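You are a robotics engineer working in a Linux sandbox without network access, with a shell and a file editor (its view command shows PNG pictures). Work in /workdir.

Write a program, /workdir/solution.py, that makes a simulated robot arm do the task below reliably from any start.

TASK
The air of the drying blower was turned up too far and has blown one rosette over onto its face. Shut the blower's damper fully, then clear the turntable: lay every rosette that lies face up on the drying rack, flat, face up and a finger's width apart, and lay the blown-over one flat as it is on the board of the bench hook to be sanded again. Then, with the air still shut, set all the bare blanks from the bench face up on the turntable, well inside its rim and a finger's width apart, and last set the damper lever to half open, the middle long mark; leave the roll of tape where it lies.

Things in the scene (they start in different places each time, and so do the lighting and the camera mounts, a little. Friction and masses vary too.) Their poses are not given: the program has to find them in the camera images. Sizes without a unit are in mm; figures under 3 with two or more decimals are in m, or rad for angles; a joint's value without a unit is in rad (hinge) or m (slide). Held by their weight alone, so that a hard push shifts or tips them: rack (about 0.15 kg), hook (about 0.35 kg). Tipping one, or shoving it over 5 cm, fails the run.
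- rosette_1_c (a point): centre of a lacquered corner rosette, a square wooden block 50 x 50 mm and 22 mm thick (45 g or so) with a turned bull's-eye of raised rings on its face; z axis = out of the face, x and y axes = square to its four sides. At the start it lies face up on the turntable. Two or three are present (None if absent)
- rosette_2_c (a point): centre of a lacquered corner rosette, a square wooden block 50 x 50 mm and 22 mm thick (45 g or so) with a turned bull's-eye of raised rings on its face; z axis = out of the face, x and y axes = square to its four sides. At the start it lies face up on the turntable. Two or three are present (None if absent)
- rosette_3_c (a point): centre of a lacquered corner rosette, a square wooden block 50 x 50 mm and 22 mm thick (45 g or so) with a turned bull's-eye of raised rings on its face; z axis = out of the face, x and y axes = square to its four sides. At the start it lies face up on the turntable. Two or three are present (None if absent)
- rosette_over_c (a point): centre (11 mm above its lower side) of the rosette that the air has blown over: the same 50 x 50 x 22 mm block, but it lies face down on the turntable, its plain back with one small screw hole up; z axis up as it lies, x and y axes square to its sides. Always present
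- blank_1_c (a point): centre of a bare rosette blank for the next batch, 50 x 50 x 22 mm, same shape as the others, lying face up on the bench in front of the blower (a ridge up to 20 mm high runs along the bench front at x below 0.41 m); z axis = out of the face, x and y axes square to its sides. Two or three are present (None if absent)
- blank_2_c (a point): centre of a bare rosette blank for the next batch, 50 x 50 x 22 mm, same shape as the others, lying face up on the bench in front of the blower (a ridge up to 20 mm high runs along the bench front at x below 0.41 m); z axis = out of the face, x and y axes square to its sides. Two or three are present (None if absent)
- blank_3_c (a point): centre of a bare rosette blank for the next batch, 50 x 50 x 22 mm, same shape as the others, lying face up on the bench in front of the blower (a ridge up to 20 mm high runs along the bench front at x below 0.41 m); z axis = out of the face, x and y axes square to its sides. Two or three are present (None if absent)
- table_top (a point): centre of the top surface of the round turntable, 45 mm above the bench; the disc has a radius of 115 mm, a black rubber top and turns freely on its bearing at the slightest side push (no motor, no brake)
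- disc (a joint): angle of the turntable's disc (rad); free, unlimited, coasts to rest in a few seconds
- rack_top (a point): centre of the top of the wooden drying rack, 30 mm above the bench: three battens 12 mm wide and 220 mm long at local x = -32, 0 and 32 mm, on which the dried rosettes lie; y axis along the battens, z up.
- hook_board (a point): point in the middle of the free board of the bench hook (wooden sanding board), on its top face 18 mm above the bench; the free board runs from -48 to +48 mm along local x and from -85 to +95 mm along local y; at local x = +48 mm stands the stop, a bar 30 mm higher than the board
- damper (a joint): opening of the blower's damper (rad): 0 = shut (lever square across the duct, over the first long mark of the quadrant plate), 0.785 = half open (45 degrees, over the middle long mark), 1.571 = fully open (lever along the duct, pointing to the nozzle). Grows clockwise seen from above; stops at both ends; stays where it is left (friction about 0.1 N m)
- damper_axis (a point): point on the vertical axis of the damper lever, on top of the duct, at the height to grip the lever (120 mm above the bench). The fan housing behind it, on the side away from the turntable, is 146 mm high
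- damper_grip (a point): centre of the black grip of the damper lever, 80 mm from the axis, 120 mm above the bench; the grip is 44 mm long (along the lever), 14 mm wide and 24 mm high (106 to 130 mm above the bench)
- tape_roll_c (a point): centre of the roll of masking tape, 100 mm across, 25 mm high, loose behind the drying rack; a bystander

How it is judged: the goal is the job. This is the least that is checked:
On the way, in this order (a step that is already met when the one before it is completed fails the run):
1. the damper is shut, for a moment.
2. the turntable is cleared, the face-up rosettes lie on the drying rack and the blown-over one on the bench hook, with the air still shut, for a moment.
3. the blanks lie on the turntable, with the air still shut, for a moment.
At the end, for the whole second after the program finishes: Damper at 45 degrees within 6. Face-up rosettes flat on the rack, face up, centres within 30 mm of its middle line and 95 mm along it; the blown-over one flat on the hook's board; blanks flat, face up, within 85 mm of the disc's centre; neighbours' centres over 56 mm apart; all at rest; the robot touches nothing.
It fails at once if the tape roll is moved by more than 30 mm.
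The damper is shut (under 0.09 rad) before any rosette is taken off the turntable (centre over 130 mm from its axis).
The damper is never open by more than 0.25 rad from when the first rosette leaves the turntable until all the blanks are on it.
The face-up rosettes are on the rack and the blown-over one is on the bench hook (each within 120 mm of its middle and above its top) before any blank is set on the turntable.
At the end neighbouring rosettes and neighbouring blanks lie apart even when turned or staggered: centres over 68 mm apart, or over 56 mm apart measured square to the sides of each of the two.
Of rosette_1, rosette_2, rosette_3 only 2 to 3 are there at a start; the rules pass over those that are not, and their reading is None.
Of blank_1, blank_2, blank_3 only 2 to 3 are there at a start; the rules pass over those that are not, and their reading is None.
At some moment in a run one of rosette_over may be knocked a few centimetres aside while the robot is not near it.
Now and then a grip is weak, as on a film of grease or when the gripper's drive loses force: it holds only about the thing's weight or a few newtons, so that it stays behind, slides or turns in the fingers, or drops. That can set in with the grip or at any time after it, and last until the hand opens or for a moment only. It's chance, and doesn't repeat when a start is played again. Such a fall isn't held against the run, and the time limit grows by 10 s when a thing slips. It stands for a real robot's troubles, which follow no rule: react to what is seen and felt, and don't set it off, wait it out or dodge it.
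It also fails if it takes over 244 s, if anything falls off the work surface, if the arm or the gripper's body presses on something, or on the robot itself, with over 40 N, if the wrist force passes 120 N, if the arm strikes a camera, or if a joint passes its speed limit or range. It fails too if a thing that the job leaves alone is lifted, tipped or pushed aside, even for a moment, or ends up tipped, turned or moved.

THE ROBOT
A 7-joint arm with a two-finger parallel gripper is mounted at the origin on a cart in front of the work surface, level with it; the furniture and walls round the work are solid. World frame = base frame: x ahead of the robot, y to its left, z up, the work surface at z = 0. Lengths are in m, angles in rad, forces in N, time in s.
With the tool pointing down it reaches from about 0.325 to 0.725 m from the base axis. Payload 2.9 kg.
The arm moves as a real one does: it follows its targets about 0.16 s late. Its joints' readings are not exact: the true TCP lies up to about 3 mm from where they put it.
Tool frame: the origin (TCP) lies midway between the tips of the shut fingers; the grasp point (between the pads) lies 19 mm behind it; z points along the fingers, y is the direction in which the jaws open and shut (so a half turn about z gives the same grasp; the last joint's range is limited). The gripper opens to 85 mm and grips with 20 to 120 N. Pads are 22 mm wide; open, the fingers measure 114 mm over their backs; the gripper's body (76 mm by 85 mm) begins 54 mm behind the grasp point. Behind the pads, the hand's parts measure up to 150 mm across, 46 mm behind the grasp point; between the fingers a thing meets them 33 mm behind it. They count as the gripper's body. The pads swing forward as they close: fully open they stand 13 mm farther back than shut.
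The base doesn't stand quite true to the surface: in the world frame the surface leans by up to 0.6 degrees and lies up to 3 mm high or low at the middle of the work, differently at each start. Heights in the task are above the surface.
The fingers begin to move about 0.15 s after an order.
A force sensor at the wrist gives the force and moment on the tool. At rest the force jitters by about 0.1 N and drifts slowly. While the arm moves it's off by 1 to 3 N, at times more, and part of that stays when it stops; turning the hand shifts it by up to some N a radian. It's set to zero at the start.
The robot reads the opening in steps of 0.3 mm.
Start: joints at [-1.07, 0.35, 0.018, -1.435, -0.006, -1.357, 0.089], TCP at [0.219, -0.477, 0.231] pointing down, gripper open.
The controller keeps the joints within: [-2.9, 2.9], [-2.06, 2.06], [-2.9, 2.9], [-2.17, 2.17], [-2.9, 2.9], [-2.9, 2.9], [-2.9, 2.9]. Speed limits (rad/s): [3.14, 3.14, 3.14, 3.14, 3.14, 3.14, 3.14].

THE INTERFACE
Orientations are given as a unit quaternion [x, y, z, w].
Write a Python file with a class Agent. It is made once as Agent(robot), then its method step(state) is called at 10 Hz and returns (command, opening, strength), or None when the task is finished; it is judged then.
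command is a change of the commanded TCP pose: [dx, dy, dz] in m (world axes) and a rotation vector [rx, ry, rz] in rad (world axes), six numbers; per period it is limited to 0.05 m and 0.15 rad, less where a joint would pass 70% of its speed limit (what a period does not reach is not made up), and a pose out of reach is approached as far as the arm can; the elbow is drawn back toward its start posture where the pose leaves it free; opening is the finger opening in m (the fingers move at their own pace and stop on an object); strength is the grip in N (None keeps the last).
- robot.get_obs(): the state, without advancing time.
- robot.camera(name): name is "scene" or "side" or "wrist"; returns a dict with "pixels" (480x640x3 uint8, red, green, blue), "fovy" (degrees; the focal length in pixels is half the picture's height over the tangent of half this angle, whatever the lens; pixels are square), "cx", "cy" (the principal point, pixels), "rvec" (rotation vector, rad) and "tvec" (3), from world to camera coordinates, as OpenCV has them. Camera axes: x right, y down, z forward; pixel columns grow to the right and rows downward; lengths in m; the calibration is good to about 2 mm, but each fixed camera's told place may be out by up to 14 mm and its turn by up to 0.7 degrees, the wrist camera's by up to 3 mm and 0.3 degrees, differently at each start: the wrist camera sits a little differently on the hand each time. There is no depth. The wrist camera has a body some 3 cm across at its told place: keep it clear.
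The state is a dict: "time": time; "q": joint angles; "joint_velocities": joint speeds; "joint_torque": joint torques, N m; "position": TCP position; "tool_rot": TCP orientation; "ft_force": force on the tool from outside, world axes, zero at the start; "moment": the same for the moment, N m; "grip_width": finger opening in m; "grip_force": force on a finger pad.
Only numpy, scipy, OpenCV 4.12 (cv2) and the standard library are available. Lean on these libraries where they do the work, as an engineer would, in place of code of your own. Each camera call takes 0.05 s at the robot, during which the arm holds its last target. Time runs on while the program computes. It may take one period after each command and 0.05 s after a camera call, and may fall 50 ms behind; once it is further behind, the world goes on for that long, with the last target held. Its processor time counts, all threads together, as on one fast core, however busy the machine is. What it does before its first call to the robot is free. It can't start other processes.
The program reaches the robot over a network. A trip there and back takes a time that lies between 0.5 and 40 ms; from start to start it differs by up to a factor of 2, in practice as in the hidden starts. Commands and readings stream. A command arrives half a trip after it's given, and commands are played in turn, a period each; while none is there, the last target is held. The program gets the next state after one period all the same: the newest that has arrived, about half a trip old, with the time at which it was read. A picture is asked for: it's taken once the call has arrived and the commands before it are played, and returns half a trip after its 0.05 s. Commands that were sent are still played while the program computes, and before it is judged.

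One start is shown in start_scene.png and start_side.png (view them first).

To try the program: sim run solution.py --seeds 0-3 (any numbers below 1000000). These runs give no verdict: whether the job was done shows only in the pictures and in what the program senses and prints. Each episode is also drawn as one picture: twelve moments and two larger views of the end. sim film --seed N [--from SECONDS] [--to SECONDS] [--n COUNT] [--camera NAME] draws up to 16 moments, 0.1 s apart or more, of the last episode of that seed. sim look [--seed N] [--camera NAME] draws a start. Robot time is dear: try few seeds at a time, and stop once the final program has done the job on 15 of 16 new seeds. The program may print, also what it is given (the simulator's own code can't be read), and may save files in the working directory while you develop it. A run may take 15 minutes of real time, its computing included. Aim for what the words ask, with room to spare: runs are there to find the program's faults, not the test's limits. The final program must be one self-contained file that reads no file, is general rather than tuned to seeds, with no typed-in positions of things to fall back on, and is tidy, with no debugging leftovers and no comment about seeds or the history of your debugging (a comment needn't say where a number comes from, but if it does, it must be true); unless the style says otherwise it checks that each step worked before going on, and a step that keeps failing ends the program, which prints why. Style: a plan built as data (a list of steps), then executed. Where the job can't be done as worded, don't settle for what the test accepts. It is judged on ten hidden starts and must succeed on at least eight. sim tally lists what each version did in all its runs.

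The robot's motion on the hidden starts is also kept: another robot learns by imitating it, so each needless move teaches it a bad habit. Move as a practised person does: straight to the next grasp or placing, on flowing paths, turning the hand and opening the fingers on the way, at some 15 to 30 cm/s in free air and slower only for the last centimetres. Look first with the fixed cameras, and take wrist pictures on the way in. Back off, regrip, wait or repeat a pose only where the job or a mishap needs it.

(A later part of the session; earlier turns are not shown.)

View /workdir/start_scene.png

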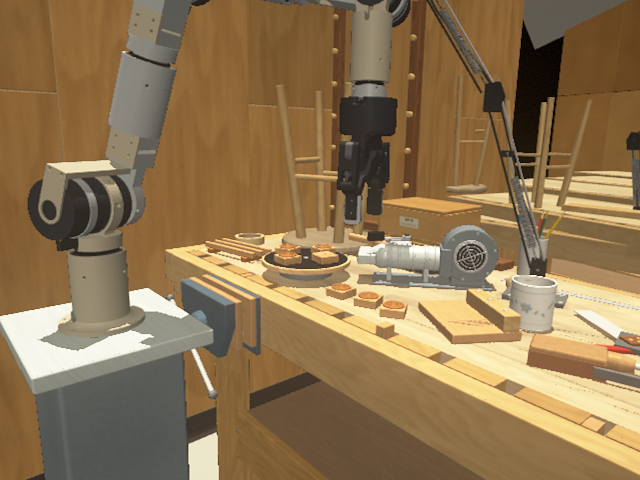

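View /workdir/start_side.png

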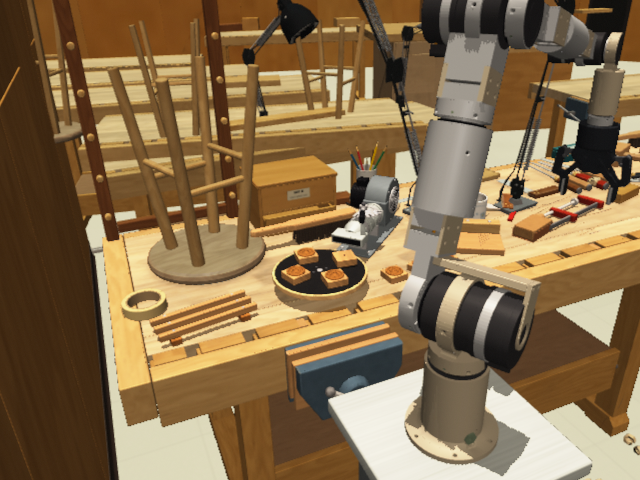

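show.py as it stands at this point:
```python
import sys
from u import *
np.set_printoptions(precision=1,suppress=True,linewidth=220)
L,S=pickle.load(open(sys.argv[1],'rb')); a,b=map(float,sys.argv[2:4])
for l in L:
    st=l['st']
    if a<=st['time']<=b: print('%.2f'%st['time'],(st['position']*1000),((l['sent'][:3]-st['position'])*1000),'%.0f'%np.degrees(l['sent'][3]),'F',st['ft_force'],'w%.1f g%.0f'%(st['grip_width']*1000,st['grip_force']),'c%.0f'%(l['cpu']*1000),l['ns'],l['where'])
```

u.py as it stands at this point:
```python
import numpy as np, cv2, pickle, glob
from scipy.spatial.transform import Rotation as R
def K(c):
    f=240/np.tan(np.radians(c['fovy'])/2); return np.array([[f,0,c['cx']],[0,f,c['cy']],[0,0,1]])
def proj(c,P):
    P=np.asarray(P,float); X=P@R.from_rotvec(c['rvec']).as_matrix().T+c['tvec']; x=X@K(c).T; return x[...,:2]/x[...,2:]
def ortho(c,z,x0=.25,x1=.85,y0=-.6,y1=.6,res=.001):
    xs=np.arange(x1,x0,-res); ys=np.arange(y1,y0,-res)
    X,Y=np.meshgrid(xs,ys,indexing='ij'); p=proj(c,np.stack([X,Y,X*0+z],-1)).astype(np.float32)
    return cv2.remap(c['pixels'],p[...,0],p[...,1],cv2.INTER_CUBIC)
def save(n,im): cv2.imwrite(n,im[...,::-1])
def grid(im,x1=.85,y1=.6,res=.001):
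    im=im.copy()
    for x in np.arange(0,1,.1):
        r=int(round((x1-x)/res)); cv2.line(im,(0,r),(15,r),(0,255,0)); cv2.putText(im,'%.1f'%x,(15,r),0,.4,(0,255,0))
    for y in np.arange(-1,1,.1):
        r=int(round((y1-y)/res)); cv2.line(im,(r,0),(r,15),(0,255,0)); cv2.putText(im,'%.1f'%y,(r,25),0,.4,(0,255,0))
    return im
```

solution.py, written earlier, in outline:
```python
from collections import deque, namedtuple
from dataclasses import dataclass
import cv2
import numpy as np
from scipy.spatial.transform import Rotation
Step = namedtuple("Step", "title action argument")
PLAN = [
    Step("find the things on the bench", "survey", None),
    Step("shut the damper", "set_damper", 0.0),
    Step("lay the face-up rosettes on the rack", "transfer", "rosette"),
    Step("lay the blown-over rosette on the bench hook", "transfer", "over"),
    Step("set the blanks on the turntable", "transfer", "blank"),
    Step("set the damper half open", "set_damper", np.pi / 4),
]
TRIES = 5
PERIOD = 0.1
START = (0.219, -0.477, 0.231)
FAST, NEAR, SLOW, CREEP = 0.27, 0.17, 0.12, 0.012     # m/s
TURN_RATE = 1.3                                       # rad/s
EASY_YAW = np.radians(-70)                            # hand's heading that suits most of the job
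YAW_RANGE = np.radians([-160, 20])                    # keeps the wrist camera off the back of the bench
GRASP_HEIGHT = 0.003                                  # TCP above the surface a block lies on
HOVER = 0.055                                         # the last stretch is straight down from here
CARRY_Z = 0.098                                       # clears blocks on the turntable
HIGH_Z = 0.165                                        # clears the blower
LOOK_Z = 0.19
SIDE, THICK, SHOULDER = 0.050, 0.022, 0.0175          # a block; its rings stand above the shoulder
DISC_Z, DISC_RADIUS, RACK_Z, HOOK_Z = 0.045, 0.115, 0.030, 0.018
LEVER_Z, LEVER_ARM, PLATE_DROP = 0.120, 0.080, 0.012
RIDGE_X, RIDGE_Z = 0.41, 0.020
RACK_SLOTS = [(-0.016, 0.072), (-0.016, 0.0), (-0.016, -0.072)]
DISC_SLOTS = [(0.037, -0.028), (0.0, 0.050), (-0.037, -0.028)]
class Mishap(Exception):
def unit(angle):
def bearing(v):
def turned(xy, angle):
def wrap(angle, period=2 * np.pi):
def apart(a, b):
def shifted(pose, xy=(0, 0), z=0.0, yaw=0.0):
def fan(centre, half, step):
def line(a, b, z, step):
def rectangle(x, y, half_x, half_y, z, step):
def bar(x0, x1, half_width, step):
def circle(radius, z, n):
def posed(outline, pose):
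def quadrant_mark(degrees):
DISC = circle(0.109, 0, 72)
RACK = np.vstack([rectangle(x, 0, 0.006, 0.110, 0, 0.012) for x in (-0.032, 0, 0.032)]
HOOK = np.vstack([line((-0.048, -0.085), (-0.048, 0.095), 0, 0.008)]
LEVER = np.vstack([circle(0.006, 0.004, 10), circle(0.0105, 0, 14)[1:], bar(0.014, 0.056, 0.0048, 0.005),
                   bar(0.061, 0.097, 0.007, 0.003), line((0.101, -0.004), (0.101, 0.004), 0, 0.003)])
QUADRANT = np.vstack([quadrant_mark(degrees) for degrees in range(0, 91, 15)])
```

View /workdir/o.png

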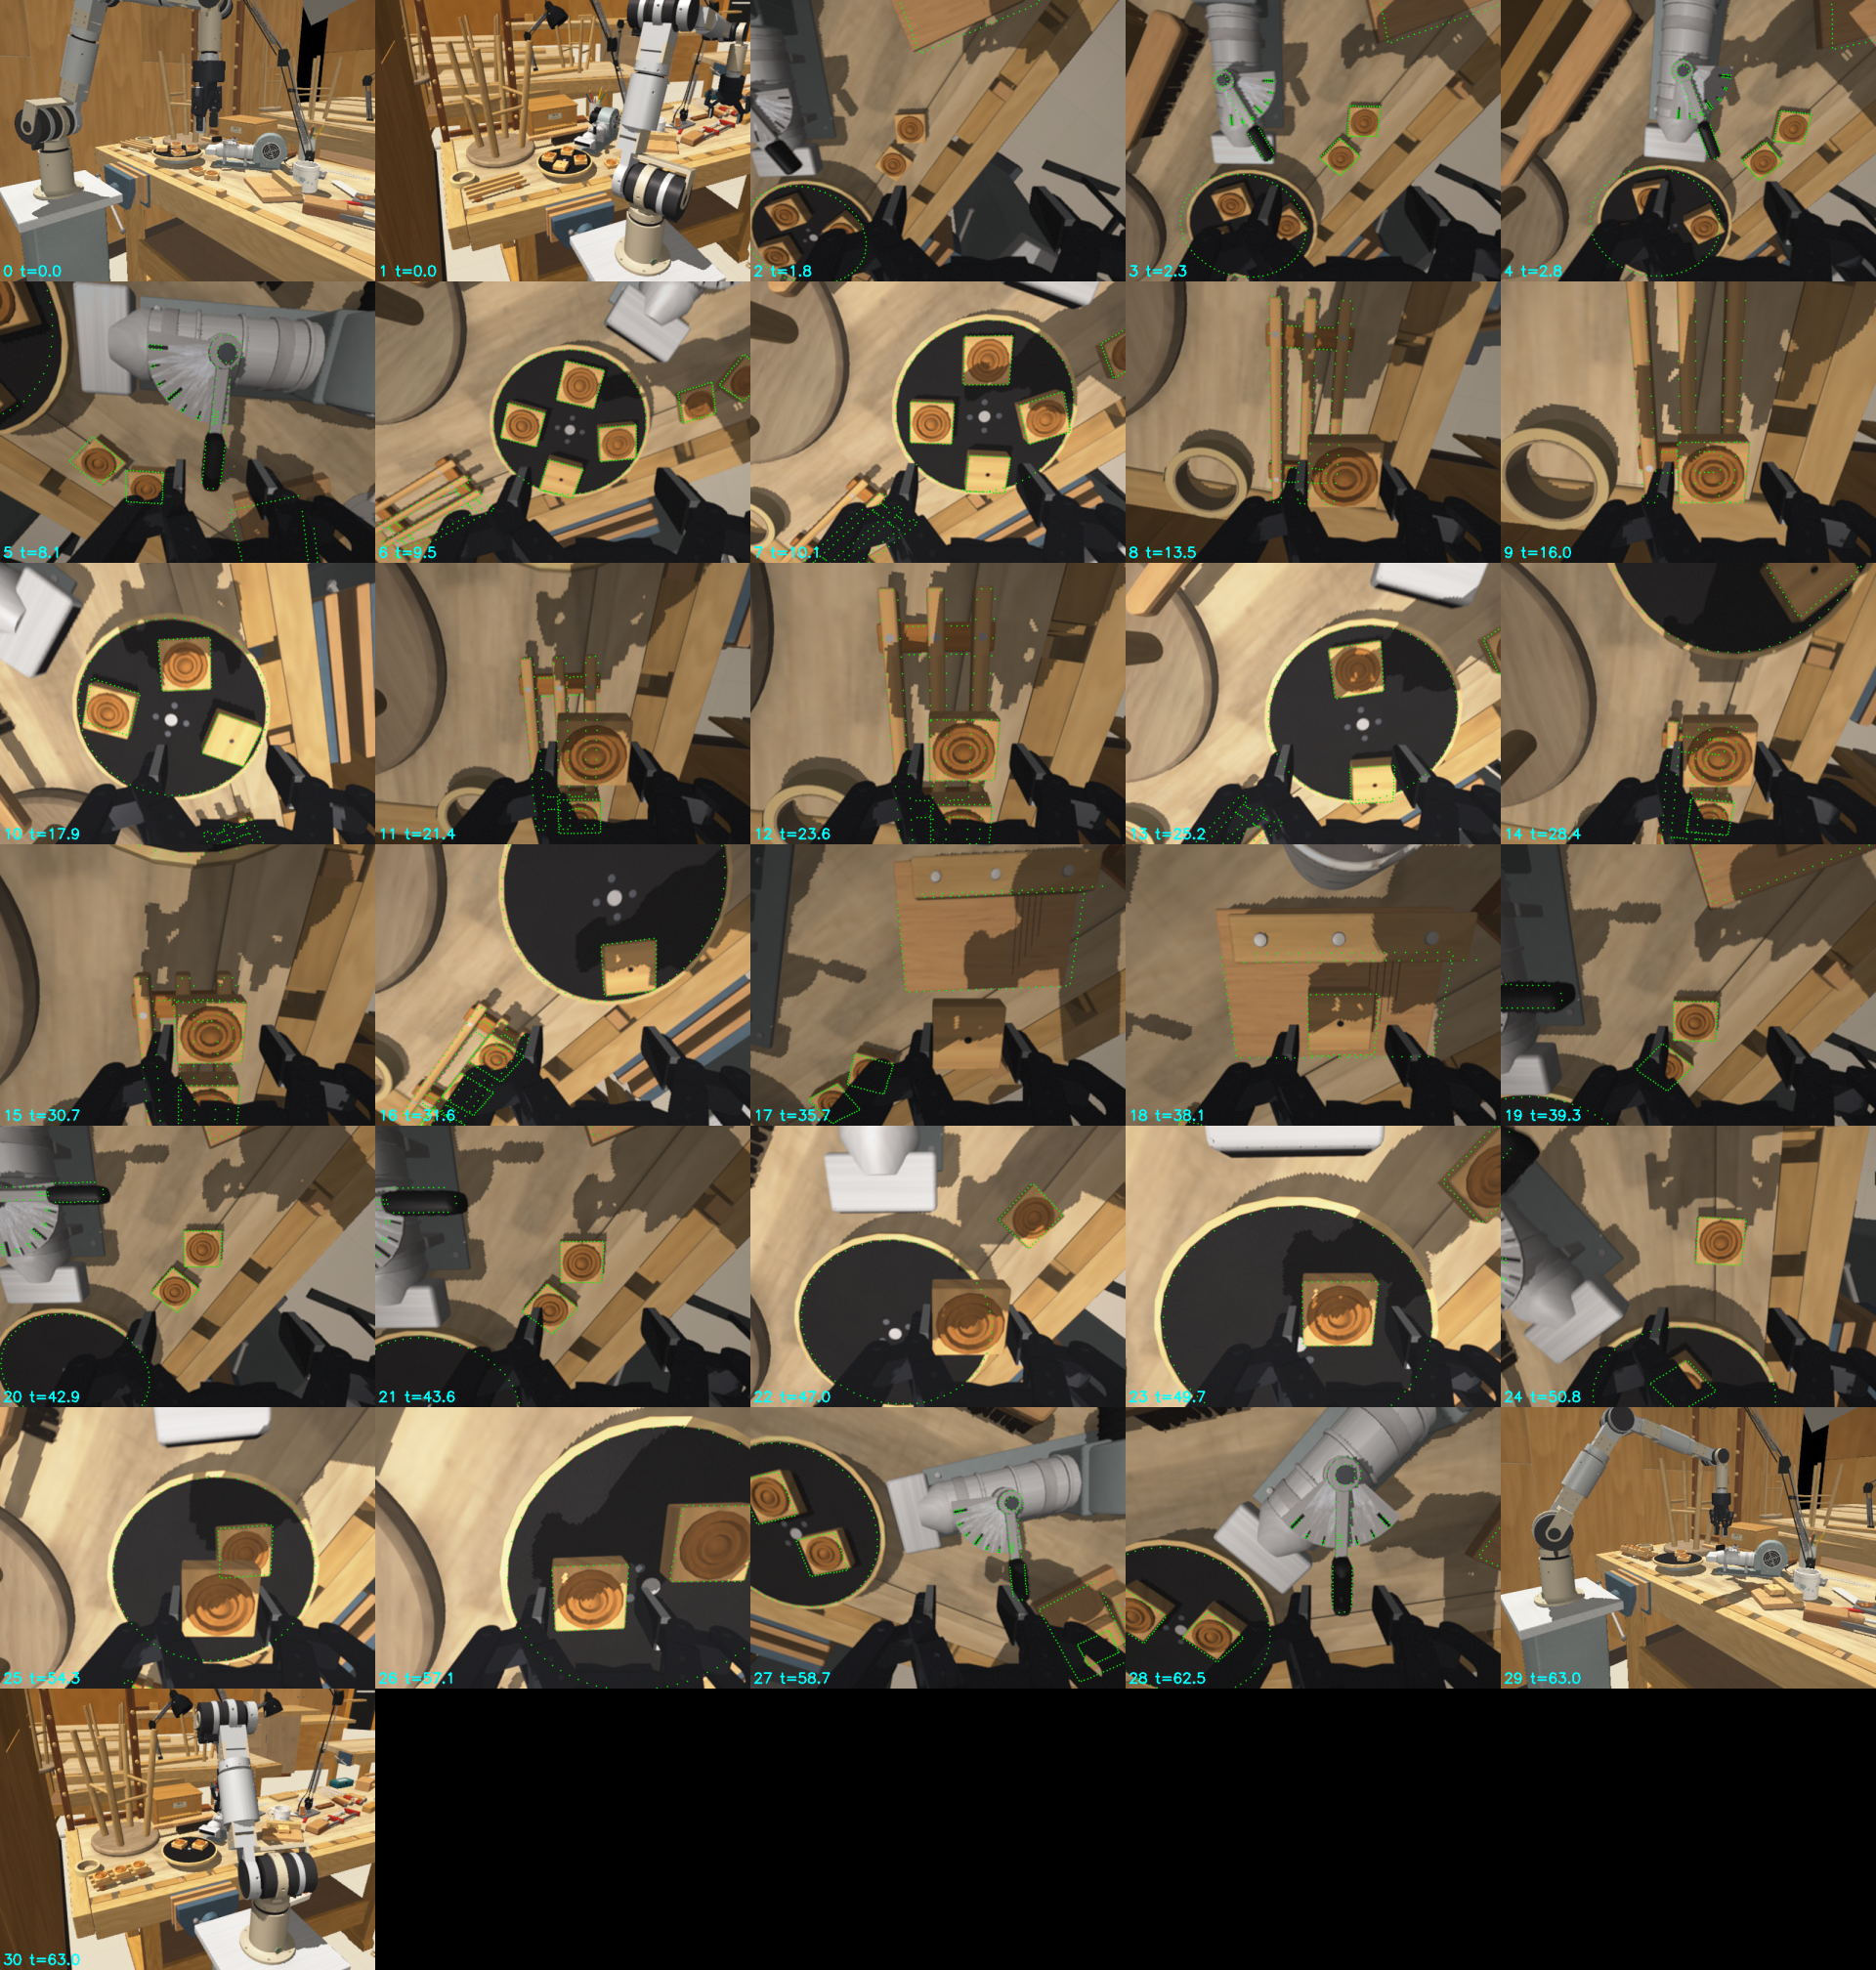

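```bash
cd /workdir; python3 show.py runs/2240599.pkl 36.4 44 | cut -c1-150;python3 show.py runs/2240599.pkl 59.5 63 | cut -c1-150; cat > summ.py <<'E'
import sys
from u import *
import solution as so
np.set_printoptions(precision=1,suppress=True,linewidth=220)
for f in sys.argv[1:]:
  L,S=pickle.load(open(f,'rb')); print(f)
  seg=[]
  for i,l in enumerate(L):
    w=l['where']; key=next((k for k in('lower','close','feel','swing','release') if k in w),'air')
    if not seg or seg[-1][0]!=key: seg.append([key,[]])
    seg[-1][1].append(l)
  out=''
  for key,ls in seg:
    F=max(np.linalg.norm(l['st']['ft_force']) for l in ls)
    out+='%s%s %.1f(%d) F%.0f'%('\n ' if key=='air' else ' | ',key,ls[0]['st']['time'],len(ls),F)
    if key in('close','release'): out+=' z%.1f w%.1f'%(ls[-1]['st']['position'][2]*1e3,ls[-1]['st']['grip_width']*1e3)
  print(out); W=L[-1]['w']
  print({k:(v*[1e3,1e3,1e3,57.3]) for k,v in W.items() if v.ndim})
  for k,fc,p,d,lo in L[-1]['blocks']:
    ref=W[{'rosette':'rack','over':'hook','blank':'disc'}[k]]; print('  ',k,fc,d,so.turned(p[:2]-ref[:2],-ref[3])*1e3,round((p[2]-ref[2])*1e3,1),round(np.degrees(so.wrap(p[3]-ref[3],np.pi/2)),1))
E
python3 summ.py runs/2240599.pkl
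```

```text
36.49 [ 526.5 -445.6   49.2] [  0.   -0.9 -19.6] -34 F [-0.5 -0.2 -0.8] w48.7 g41 c0 18 transfer/place/lower/follow
36.59 [ 528.6 -447.7   43.3] [ -2.1   1.2 -16.8] -34 F [ 0.5 -0.2 -0.4] w48.7 g41 c0 18 transfer/place/lower/follow
36.69 [ 528.4 -448.    36.5] [ -1.9   1.4 -11.8] -34 F [-0.4  0.1 -0.3] w48.7 g41 c0 18 transfer/place/lower/follow
36.79 [ 527.5 -447.6   31.1] [-1.   1.  -7.1] -34 F [ 0.4  0.4 -0.7] w48.7 g41 c0 18 transfer/place/lower/follow
36.89 [ 526.9 -447.4   27.7] [-0.4  0.8 -4.8] -34 F [ 0.  -0.3 -0.7] w48.7 g41 c0 18 transfer/place/feel
36.99 [ 526.7 -447.2   25.8] [-0.2  0.7 -4. ] -34 F [ 0.1  0.2 -0.5] w48.7 g41 c0 18 transfer/place/feel
37.09 [ 526.5 -447.1   24.4] [-0.1  0.5 -3.8] -34 F [ 0.3 -0.  -0.3] w48.7 g41 c0 18 transfer/place/feel
37.19 [ 526.4 -447.    23.2] [ 0.1  0.5 -3.6] -34 F [ 0.2 -0.2 -0.4] w48.7 g41 c0 18 transfer/place/feel
37.29 [ 526.4 -446.9   22.9] [ 0.1  0.2 -1.7] -35 F [0.  0.5 4.3] w48.7 g42 c0 18 transfer/place/release
37.39 [ 526.3 -447.    22.8] [ 0.1  0.2 -1.6] -35 F [-0.9  1.7  8.9] w48.7 g42 c0 18 transfer/place/release
37.49 [ 526.6 -447.2   22.4] [-0.1  0.4 -1.1] -35 F [ 0.3 -0.3  1. ] w51.1 g0 c0 18 transfer/place/release
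37.59 [ 526.3 -446.9   21.1] [0.1 0.2 2.1] -35 F [-0.2 -0.2  0.6] w61.8 g0 c0 18 transfer/place/rise/glide/follow
37.69 [ 526.3 -447.1   20.9] [0.2 0.4 8. ] -35 F [-0.2 -0.1  0.2] w62.1 g0 c0 18 transfer/place/rise/glide/follow
37.79 [ 526.4 -447.1   20.9] [ 0.1  0.4 17.6] -35 F [ 0.3 -0.2  0.1] w62.1 g0 c0 18 transfer/place/rise/glide/follow
37.89 [ 524.8 -445.8   20.8] [ 1.6 -0.9 31.1] -35 F [-0.1 -0.5  0.2] w62.1 g0 c0 18 transfer/place/rise/glide/follow
37.99 [ 522.8 -444.2   25.4] [ 3.6 -2.6 41.9] -35 F [-0.5  0.1 -0.4] w62.1 g0 c0 18 transfer/place/rise/glide/follow
38.09 [ 523.8 -445.1   38.3] [ 1.9  1.5 42.4] -35 F [-0.3 -0.1 -0.2] w62.1 g0 c21 19 transfer/pick/approach/travel/follow
38.27 [ 525.9 -446.9   62.4] [-2.4 12.8 27.9] -36 F [-0.6 -0.8 -0.2] w62.1 g0 c0 19 transfer/pick/approach/travel/follow
38.38 [ 524.7 -445.5   71.5] [-4.7 27.4 24.6] -38 F [ 0.2 -0.1 -0.4] w64.4 g0 c0 19 transfer/pick/approach/travel/follow
38.48 [ 524.2 -444.9   84.6] [-9.3 49.1 13.4] -40 F [ 1.2 -0.4  0.2] w70.1 g0 c0 19 transfer/pick/approach/travel/follow
38.58 [ 517.5 -436.5   93.1] [-8.4 66.1  4.9] -43 F [-1.  -1.4  0.4] w70.1 g0 c0 19 transfer/pick/approach/travel/follow
38.67 [ 515.9 -416.5   97.7] [-12.7  71.6   0.3] -46 F [ 0.2 -0.3  0.2] w70.1 g0 c0 19 transfer/pick/approach/travel/follow
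38.77 [ 512.4 -393.4  100. ] [-15.   73.9  -2. ] -49 F [-0.   0.3 -0.8] w70.1 g0 c0 19 transfer/pick/approach/travel/follow
38.88 [ 507.5 -368.8  100.9] [-15.4  72.7  -4.4] -52 F [-0.3 -0.4 -0.3] w70.1 g0 c0 19 transfer/pick/approach/glide/follow
38.98 [ 502.5 -343.3  101.3] [-14.7  66.3  -9.1] -54 F [-0.  -0.8 -0.5] w70.1 g0 c0 19 transfer/pick/approach/glide/follow
39.08 [ 498.5 -317.2  100.7] [-14.1  55.1 -15.9] -55 F [-0.2 -0.2  0.2] w70.1 g0 c3 19 transfer/pick/approach/glide/follow
39.17 [ 495.4 -292.6   98.1] [-13.4  41.1 -23.5] -55 F [-0.1  1.   0.2] w70.1 g0 c0 19 transfer/pick/approach/glide/follow
39.27 [ 490.1 -275.6   93. ] [ -9.9  31.5 -30.2] -55 F [-0.2  0.4 -0.4] w70.1 g0 c33 20 transfer/pick/glide/follow
39.45 [ 485.1 -255.6   80.7] [ -6.2  16.6 -29.6] -55 F [0.6 0.3 0.4] w70.1 g0 c0 20 transfer/pick/lower/follow
39.55 [ 482.6 -250.    72.8] [ -4.6  13.9 -32.7] -55 F [-0.1  0.  -0.5] w70.1 g0 c0 20 transfer/pick/lower/follow
39.65 [ 481.7 -244.5   64.3] [ -4.1   9.2 -34.9] -55 F [ 0.4 -0.4  1. ] w70.1 g0 c0 20 transfer/pick/lower/follow
39.75 [ 479.9 -240.    52.4] [ -2.4   4.7 -32.2] -55 F [-0.1  0.3  0.1] w70.1 g0 c0 20 transfer/pick/lower/follow
39.85 [ 478.5 -237.8   40.4] [ -1.    2.4 -27.9] -55 F [ 0.   0.3 -0.5] w70.1 g0 c0 20 transfer/pick/lower/follow
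39.95 [ 477.4 -237.3   29.5] [  0.2   2.  -23.6] -55 F [-0.5  0.1  0.3] w70.1 g0 c0 20 transfer/pick/lower/follow
40.05 [ 476.8 -237.3   20.2] [  0.7   1.9 -19.2] -55 F [-0.8 -0.6  0.1] w70.1 g0 c0 20 transfer/pick/lower/follow
40.15 [ 477.1 -236.3   12.3] [  0.5   0.9 -14.5] -55 F [ 0.1 -0.7 -0.2] w70.1 g0 c0 20 transfer/pick/lower/follow
40.25 [ 477.5 -235.2    6. ] [  0.   -0.2 -10. ] -55 F [ 0.4  0.  -0.1] w70.1 g0 c0 20 transfer/pick/lower/follow
40.35 [ 477.6 -234.8    1.4] [-0.1 -0.5 -6.1] -55 F [-0.  -0.1 -0.3] w70.1 g0 c0 20 transfer/pick/lower/follow
40.45 [ 477.6 -234.9   -1.6] [-0.  -0.5 -3.1] -55 F [ 0.   0.2 -0.2] w70.1 g0 c0 20 transfer/pick/close
40.55 [ 477.5 -235.    -3.3] [ 0.  -0.4 -1.4] -55 F [-0.2  0.  -0.2] w70.1 g0 c0 20 transfer/pick/close
40.65 [ 477.5 -235.    -4. ] [ 0.  -0.4 -0.7] -55 F [-0.2  0.1 -0.1] w67.7 g0 c0 20 transfer/pick/close
40.75 [ 477.5 -234.9   -4.3] [ 0.  -0.4 -0.4] -55 F [-0.3 -0.   0. ] w53.2 g0 c0 20 transfer/pick/close
40.85 [ 478.8 -235.7   -4. ] [-1.2  0.4 -0.6] -55 F [ 1.4 -0.6  0.8] w49.3 g43 c0 20 transfer/pick/close
40.95 [ 478.1 -235.5   -4.2] [-0.6  0.2  1.7] -55 F [0.1 0.5 3.7] w49.3 g44 c0 20 transfer/place/rise/glide/follow
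41.05 [ 478.2 -235.6   -4.4] [-0.6  0.2  8.3] -55 F [0.2 0.2 0.3] w49.9 g6 c0 20 transfer/place/rise/glide/follow
41.15 [ 477.9 -235.7   -4.5] [-0.4  0.4 19.1] -55 F [ 0.2 -0.   0. ] w49.9 g3 c0 20 transfer/place/rise/glide/follow
41.25 [ 475.1 -234.8   -3.6] [ 2.4 -0.6 33.2] -55 F [-0.2 -0.1 -0.9] w49.9 g3 c0 20 transfer/place/rise/glide/follow
41.35 [ 473.  -234.     3.4] [ 4.5 -1.4 43.2] -55 F [-0.1  0.2 -1.1] w49.9 g2 c0 20 transfer/place/rise/glide/follow
41.45 [ 473.9 -234.4   16.7] [ 3.6 -1.  47.1] -55 F [-0.1 -0.1 -1. ] w48.4 g0 c0 20 transfer/place/rise/glide/follow
41.55 [ 475.4 -235.    32.8] [ 2.2 -0.4 41.7] -55 F [ 0.5 -1.6  0.3] w33.0 g0 c0 20 back_off/release
41.65 [ 475.7 -235.2   49.1] [ 1.9 -0.2 27.5] -55 F [ 0.3 -0.2  0.3] w16.9 g0 c0 20 back_off/release
41.75 [ 476.1 -235.2   62.8] [ 1.5 -0.1 11.6] -55 F [-0.4  0.4  0.4] w7.4 g0 c0 20 back_off/release
41.85 [ 476.6 -235.3   71.1] [ 0.9 -0.  -3. ] -55 F [-0.3  0.   0.1] w22.0 g0 c0 20 back_off/release
41.95 [ 476.8 -235.4   73.3] [ 0.7  0.1 -7.4] -55 F [-0.   0.1  0.4] w36.8 g0 c0 20 back_off/rise/glide/follow
42.05 [ 477.1 -235.4   73.2] [ 0.4  0.1 -0.8] -55 F [-0.5  0.3  0.3] w51.7 g0 c0 20 back_off/rise/glide/follow
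42.15 [ 479.2 -236.2   73.2] [-2.1  1.4 10.5] -55 F [0.3 0.1 0.1] w65.3 g0 c0 20 transfer/hunt/travel/follow
42.25 [ 479.2 -236.4   73.1] [-3.4  3.2 27.5] -55 F [ 0.2 -0.4  0.2] w65.9 g0 c0 20 transfer/hunt/travel/follow
42.35 [ 475.5 -234.7   74.7] [-2.   4.1 46.3] -55 F [ 0.2 -0.5 -1.5] w68.3 g0 c0 20 transfer/hunt/travel/follow
42.45 [ 473.7 -233.8   87. ] [-2.8  6.4 52.9] -55 F [ 0.  -0.2 -0.1] w81.7 g0 c0 20 transfer/hunt
42.55 [ 472.9 -233.5  104.5] [-4.3  8.7 49.3] -55 F [ 0.2 -0.7  0.3] w84.9 g0 c0 20 transfer/hunt
42.65 [ 470.9 -231.3  123.1] [-3.6  8.1 39.2] -55 F [ 0.  -1.5 -0.3] w84.9 g0 c0 20 transfer/hunt
42.75 [ 468.9 -228.7  139.5] [-2.1  6.  25.5] -55 F [-0.4  0.4  0.1] w84.9 g0 c0 20 transfer/hunt
42.85 [ 467.3 -226.5  152. ] [-0.3  3.6 11. ] -55 F [-0.2 -0.1  0.6] w84.9 g0 c145 21 transfer/pick/approach/glide/follow
43.02 [ 466.4 -224.   162.3] [ 0.9  0.3 -5.5] -55 F [ 0.1 -0.2  0.4] w84.9 g0 c0 21 transfer/pick/approach/glide/follow
43.12 [ 466.4 -223.6  162.9] [  1.5  -1.4 -16.2] -55 F [ 0.1 -0.2  0.1] w82.6 g0 c0 21 transfer/pick/approach/glide/follow
43.23 [ 467.2 -223.8  162.9] [  1.5  -2.8 -30.5] -55 F [-0.3  0.2 -0.3] w70.4 g0 c0 21 transfer/pick/approach/glide/follow
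43.33 [ 469.9 -224.8  158.1] [ -0.2  -3.8 -42. ] -55 F [-0.2  0.3  0.9] w70.1 g0 c0 21 transfer/pick/approach/glide/follow
43.42 [ 470.2 -225.3  145.4] [  0.5  -5.3 -45.6] -55 F [ 0.9  1.2 -0.1] w70.1 g0 c0 21 transfer/pick/approach/glide/follow
43.52 [ 470.5 -226.9  130.1] [  1.2  -5.6 -46.6] -55 F [0.1 0.3 0.6] w70.1 g0 c0 21 transfer/pick/approach/glide/follow
43.62 [ 471.4 -228.9  114.4] [  1.1  -5.3 -46.1] -55 F [-0.  -0.3  0.3] w70.1 g0 c31 22 transfer/pick/glide/follow
43.81 [ 472.1 -232.3   90.4] [  0.9  -3.3 -35.1] -55 F [0.7 0.4 0.4] w70.1 g0 c0 22 transfer/pick/glide/follow
43.91 [ 472.6 -234.    79.2] [  0.7  -2.3 -34.7] -55 F [ 0.3 -0.2  0.3] w70.1 g0 c0 22 transfer/pick/lower/follow
59.58 [ 600.1 -235.9  128.7] [ -0.3   2.5 -15.4] 35 F [0.1 0.2 0.1] w45.1 g0 c0 28 set_damper/lower/follow
59.67 [ 600.3 -233.9  122. ] [ -0.5   0.5 -10.6] 35 F [ 0.2 -0.2 -0.3] w45.1 g0 c0 28 set_damper/lower/follow
59.77 [ 601.2 -231.1  117.2] [-1.4 -2.3 -6.4] 35 F [ 0.1 -0.1 -0.4] w45.1 g0 c0 28 set_damper/lower/follow
59.88 [ 602.5 -227.8  114. ] [-2.7 -5.6 -3.2] 35 F [-0.4 -0.2 -0. ] w45.1 g0 c0 28 set_damper/close
59.98 [ 602.3 -227.8  112.2] [-2.4 -5.6 -1.5] 35 F [ 0.3  0.4 -0.4] w45.1 g0 c0 28 set_damper/close
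60.08 [ 600.6 -231.4  111.5] [-0.8 -2.  -0.7] 35 F [-0.6  0.4 -0.3] w42.5 g0 c0 28 set_damper/close
60.17 [ 599.4 -233.2  110.9] [ 0.4 -0.3 -0.1] 35 F [-0.5  0.1 -0.2] w27.9 g0 c0 28 set_damper/close
60.27 [ 599.  -233.8  110.6] [0.8 0.4 0.2] 35 F [ 0.2 -0.7  3.6] w13.4 g25 c0 28 set_damper/close
60.38 [ 598.8 -233.5  110.7] [0.5 0.8 0.1] 34 F [ 0.9 -0.8  2.9] w13.4 g26 c0 28 set_damper/swing/follow
60.48 [ 598.6 -233.3  110.6] [-0.6  2.9  0.2] 32 F [ 0.8 -0.9  4.3] w13.4 g26 c0 28 set_damper/swing/follow
60.58 [ 598.5 -233.   110.6] [-2.6  6.5  0.2] 29 F [ 1.5 -0.9  3.8] w13.4 g26 c0 28 set_damper/swing/follow
60.67 [ 598.2 -232.6  110.6] [-4.9 11.6  0.2] 25 F [ 0.4 -0.7  5.1] w13.4 g26 c0 28 set_damper/swing/follow
60.77 [ 596.7 -230.3  110.5] [-6.  15.7  0.3] 20 F [-2.3  0.2 12.9] w13.4 g27 c1 28 set_damper/swing/follow
60.88 [ 594.4 -226.3  110.4] [-5.8 18.3  0.3] 15 F [-4.3  1.3 14.3] w13.4 g28 c0 28 set_damper/swing/follow
60.98 [ 591.7 -220.8  110.5] [-4.5 19.7  0.3] 9 F [-5.6  1.1 15.1] w13.4 g28 c0 28 set_damper/swing/follow
61.08 [ 589.2 -214.5  110.6] [-2.8 20.3  0.2] 4 F [-5.8  1.  15.8] w13.4 g28 c0 28 set_damper/swing/follow
61.17 [ 587.1 -207.7  110.6] [-1.  20.5  0.2] -1 F [-5.8  1.8 15.4] w13.4 g28 c0 28 set_damper/swing/follow
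61.27 [ 585.6 -200.6  110.7] [ 0.7 19.5  0.1] -5 F [-6.9  2.2 16.2] w13.4 g28 c0 28 set_damper/swing
61.38 [ 584.7 -193.4  110.8] [ 1.9 16.7  0. ] -8 F [-8.7  1.8 17.2] w13.4 g28 c0 28 set_damper/swing
61.48 [ 584.5 -186.5  110.8] [ 2.4 12.3 -0. ] -10 F [-8.1  1.  17.1] w13.4 g28 c0 28 set_damper/swing
61.58 [ 584.6 -180.8  110.9] [ 2.4  7.5 -0.1] -11 F [-8.3  1.8 17.7] w13.4 g28 c0 28 set_damper/swing
61.67 [ 585.  -176.7  110.9] [ 2.   3.5 -0.1] -11 F [-8.   1.9 17. ] w13.4 g28 c0 28 set_damper/swing
61.77 [ 585.3 -174.4  110.9] [ 1.7  1.1 -0.1] -11 F [-8.4  2.2 17.3] w13.4 g28 c0 28 set_damper/release
61.88 [ 585.5 -173.3  110.9] [ 1.5  0.1 -0.2] -11 F [-7.7  2.5 17.7] w13.4 g28 c0 28 set_damper/release
61.98 [ 586.5 -173.3  110.4] [0.5 0.  0.4] -11 F [-0.1 -0.1  0.5] w15.7 g0 c0 28 set_damper/release
62.08 [ 586.6 -173.2  109.4] [ 0.4 -0.   3.1] -11 F [ 0.2 -0.1  0.5] w30.3 g0 c1 28 set_damper/glide/follow
62.17 [ 587.2 -171.7  108.2] [-0.2 -1.6  9.4] -11 F [0.4 0.2 0.2] w44.3 g0 c0 28 set_damper/glide/follow
62.27 [ 587.5 -171.1  109. ] [-0.5 -2.1 17.2] -11 F [ 0.2  0.  -0.5] w45.1 g0 c0 28 set_damper/glide/follow
62.38 [ 586.9 -171.8  112.3] [ 0.1 -1.4 26. ] -11 F [ 0.2  0.  -0.5] w45.1 g0 c0 28 set_damper/glide/follow
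62.48 [ 584.2 -172.   117.9] [ 2.8 -1.3 32.4] -11 F [-0.2  0.1 -1.2] w45.1 g0 c28 29 
62.66 [ 586.  -173.2  134.7] [ 1.1 -0.1 24.2] -11 F [-0.4 -0.  -0.6] w45.1 g0 c0 29 
62.76 [ 586.1 -173.2  142.7] [ 1.  -0.  21.4] -11 F [ 0.1  0.3 -0.3] w45.1 g0 c0 29 
62.86 [ 586.6 -173.5  152. ] [ 0.4  0.2 13.8] -11 F [ 0.3  0.2 -0.4] w45.1 g0 c0 29 
62.96 [ 586.8 -173.6  159.2] [0.2 0.3 6.6] -11 F [-0.1  0.9  0.2] w45.1 g0 c0 29 
runs/2240599.pkl

 air 0.0(25) F3 | lower 3.0(10) F1 | close 4.0(5) F5 z110.8 w13.4 | swing 4.5(17) F14 | feel 6.2(12) F14 | release 7.4(3) F13 z110.7 w15.7
 air 7.7(24) F2 | lower 10.3(10) F1 | close 11.3(5) F5 z45.8 w49.0
 air 11.8(20) F6 | lower 13.9(9) F1 | feel 14.8(5) F1 | release 15.3(3) F9 z32.0 w51.7
 air 15.6(23) F2 | lower 18.1(10) F2 | close 19.1(5) F7 z47.0 w49.0
 air 19.6(20) F13 | lower 21.6(9) F1 | feel 22.5(4) F1 | release 22.9(3) F12 z33.3 w51.4
 air 23.2(20) F2 | lower 25.4(10) F3 | close 26.4(5) F6 z46.8 w49.0
 air 26.9(17) F5 | lower 28.7(9) F1 | feel 29.6(4) F1 | release 30.0(3) F10 z33.1 w51.4
 air 30.3(14) F2 | lower 31.8(10) F4 | close 32.8(5) F4 z54.1 w48.7
 air 33.3(26) F7 | lower 36.0(9) F1 | feel 36.9(4) F1 | release 37.3(3) F9 z22.4 w51.1
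 air 37.6(17) F2 | lower 39.5(10) F1 | close 40.5(5) F2 z-4.0 w49.3
 air 41.0(6) F4 | release 41.5(4) F2 z71.1 w22.0
 air 42.0(18) F2 | lower 43.9(10) F1 | close 44.9(5) F2 z-5.9 w49.3
 air 45.4(18) F5 | lower 47.3(9) F1 | feel 48.2(8) F1 | release 49.0(3) F10 z40.4 w51.7
 air 49.3(16) F1 | lower 51.0(10) F1 | close 52.0(5) F29 z-6.4 w49.3
 air 52.5(20) F34 | lower 54.6(9) F1 | feel 55.5(9) F1 | release 56.4(3) F12 z39.8 w51.7
 air 56.7(20) F1 | lower 58.9(10) F1 | close 59.9(5) F4 z110.6 w13.4 | swing 60.4(14) F20 | release 61.8(3) F19 z110.4 w15.7
 air 62.1(9) F1
{'disc': array([520.2,  26.5,  40.2,   0. ]), 'rack': array([490.7, 322.9,  28.1,   6.8]), 'hook': array([ 525.3, -451.8,   17. ,  -34.4]), 'quadrant': array([ 665.1, -187.8,  106.4,  214.9]), 'lever': array([ 665.1, -187.8,  118.4,  170.7])}
   blank up True [40.2 26.8] 2.5 36.2
   blank up True [ -2.9 -48.5] 2.0 33.9
   rosette up True [-17.5  72.8] -0.8 -0.7
   rosette up True [-16.1 -72.7] 0.9 -1.1
   rosette up True [-17.3  -0.9] -0.1 -1.1
   over down True [-1.1  2.7] 4.3 0.5
```

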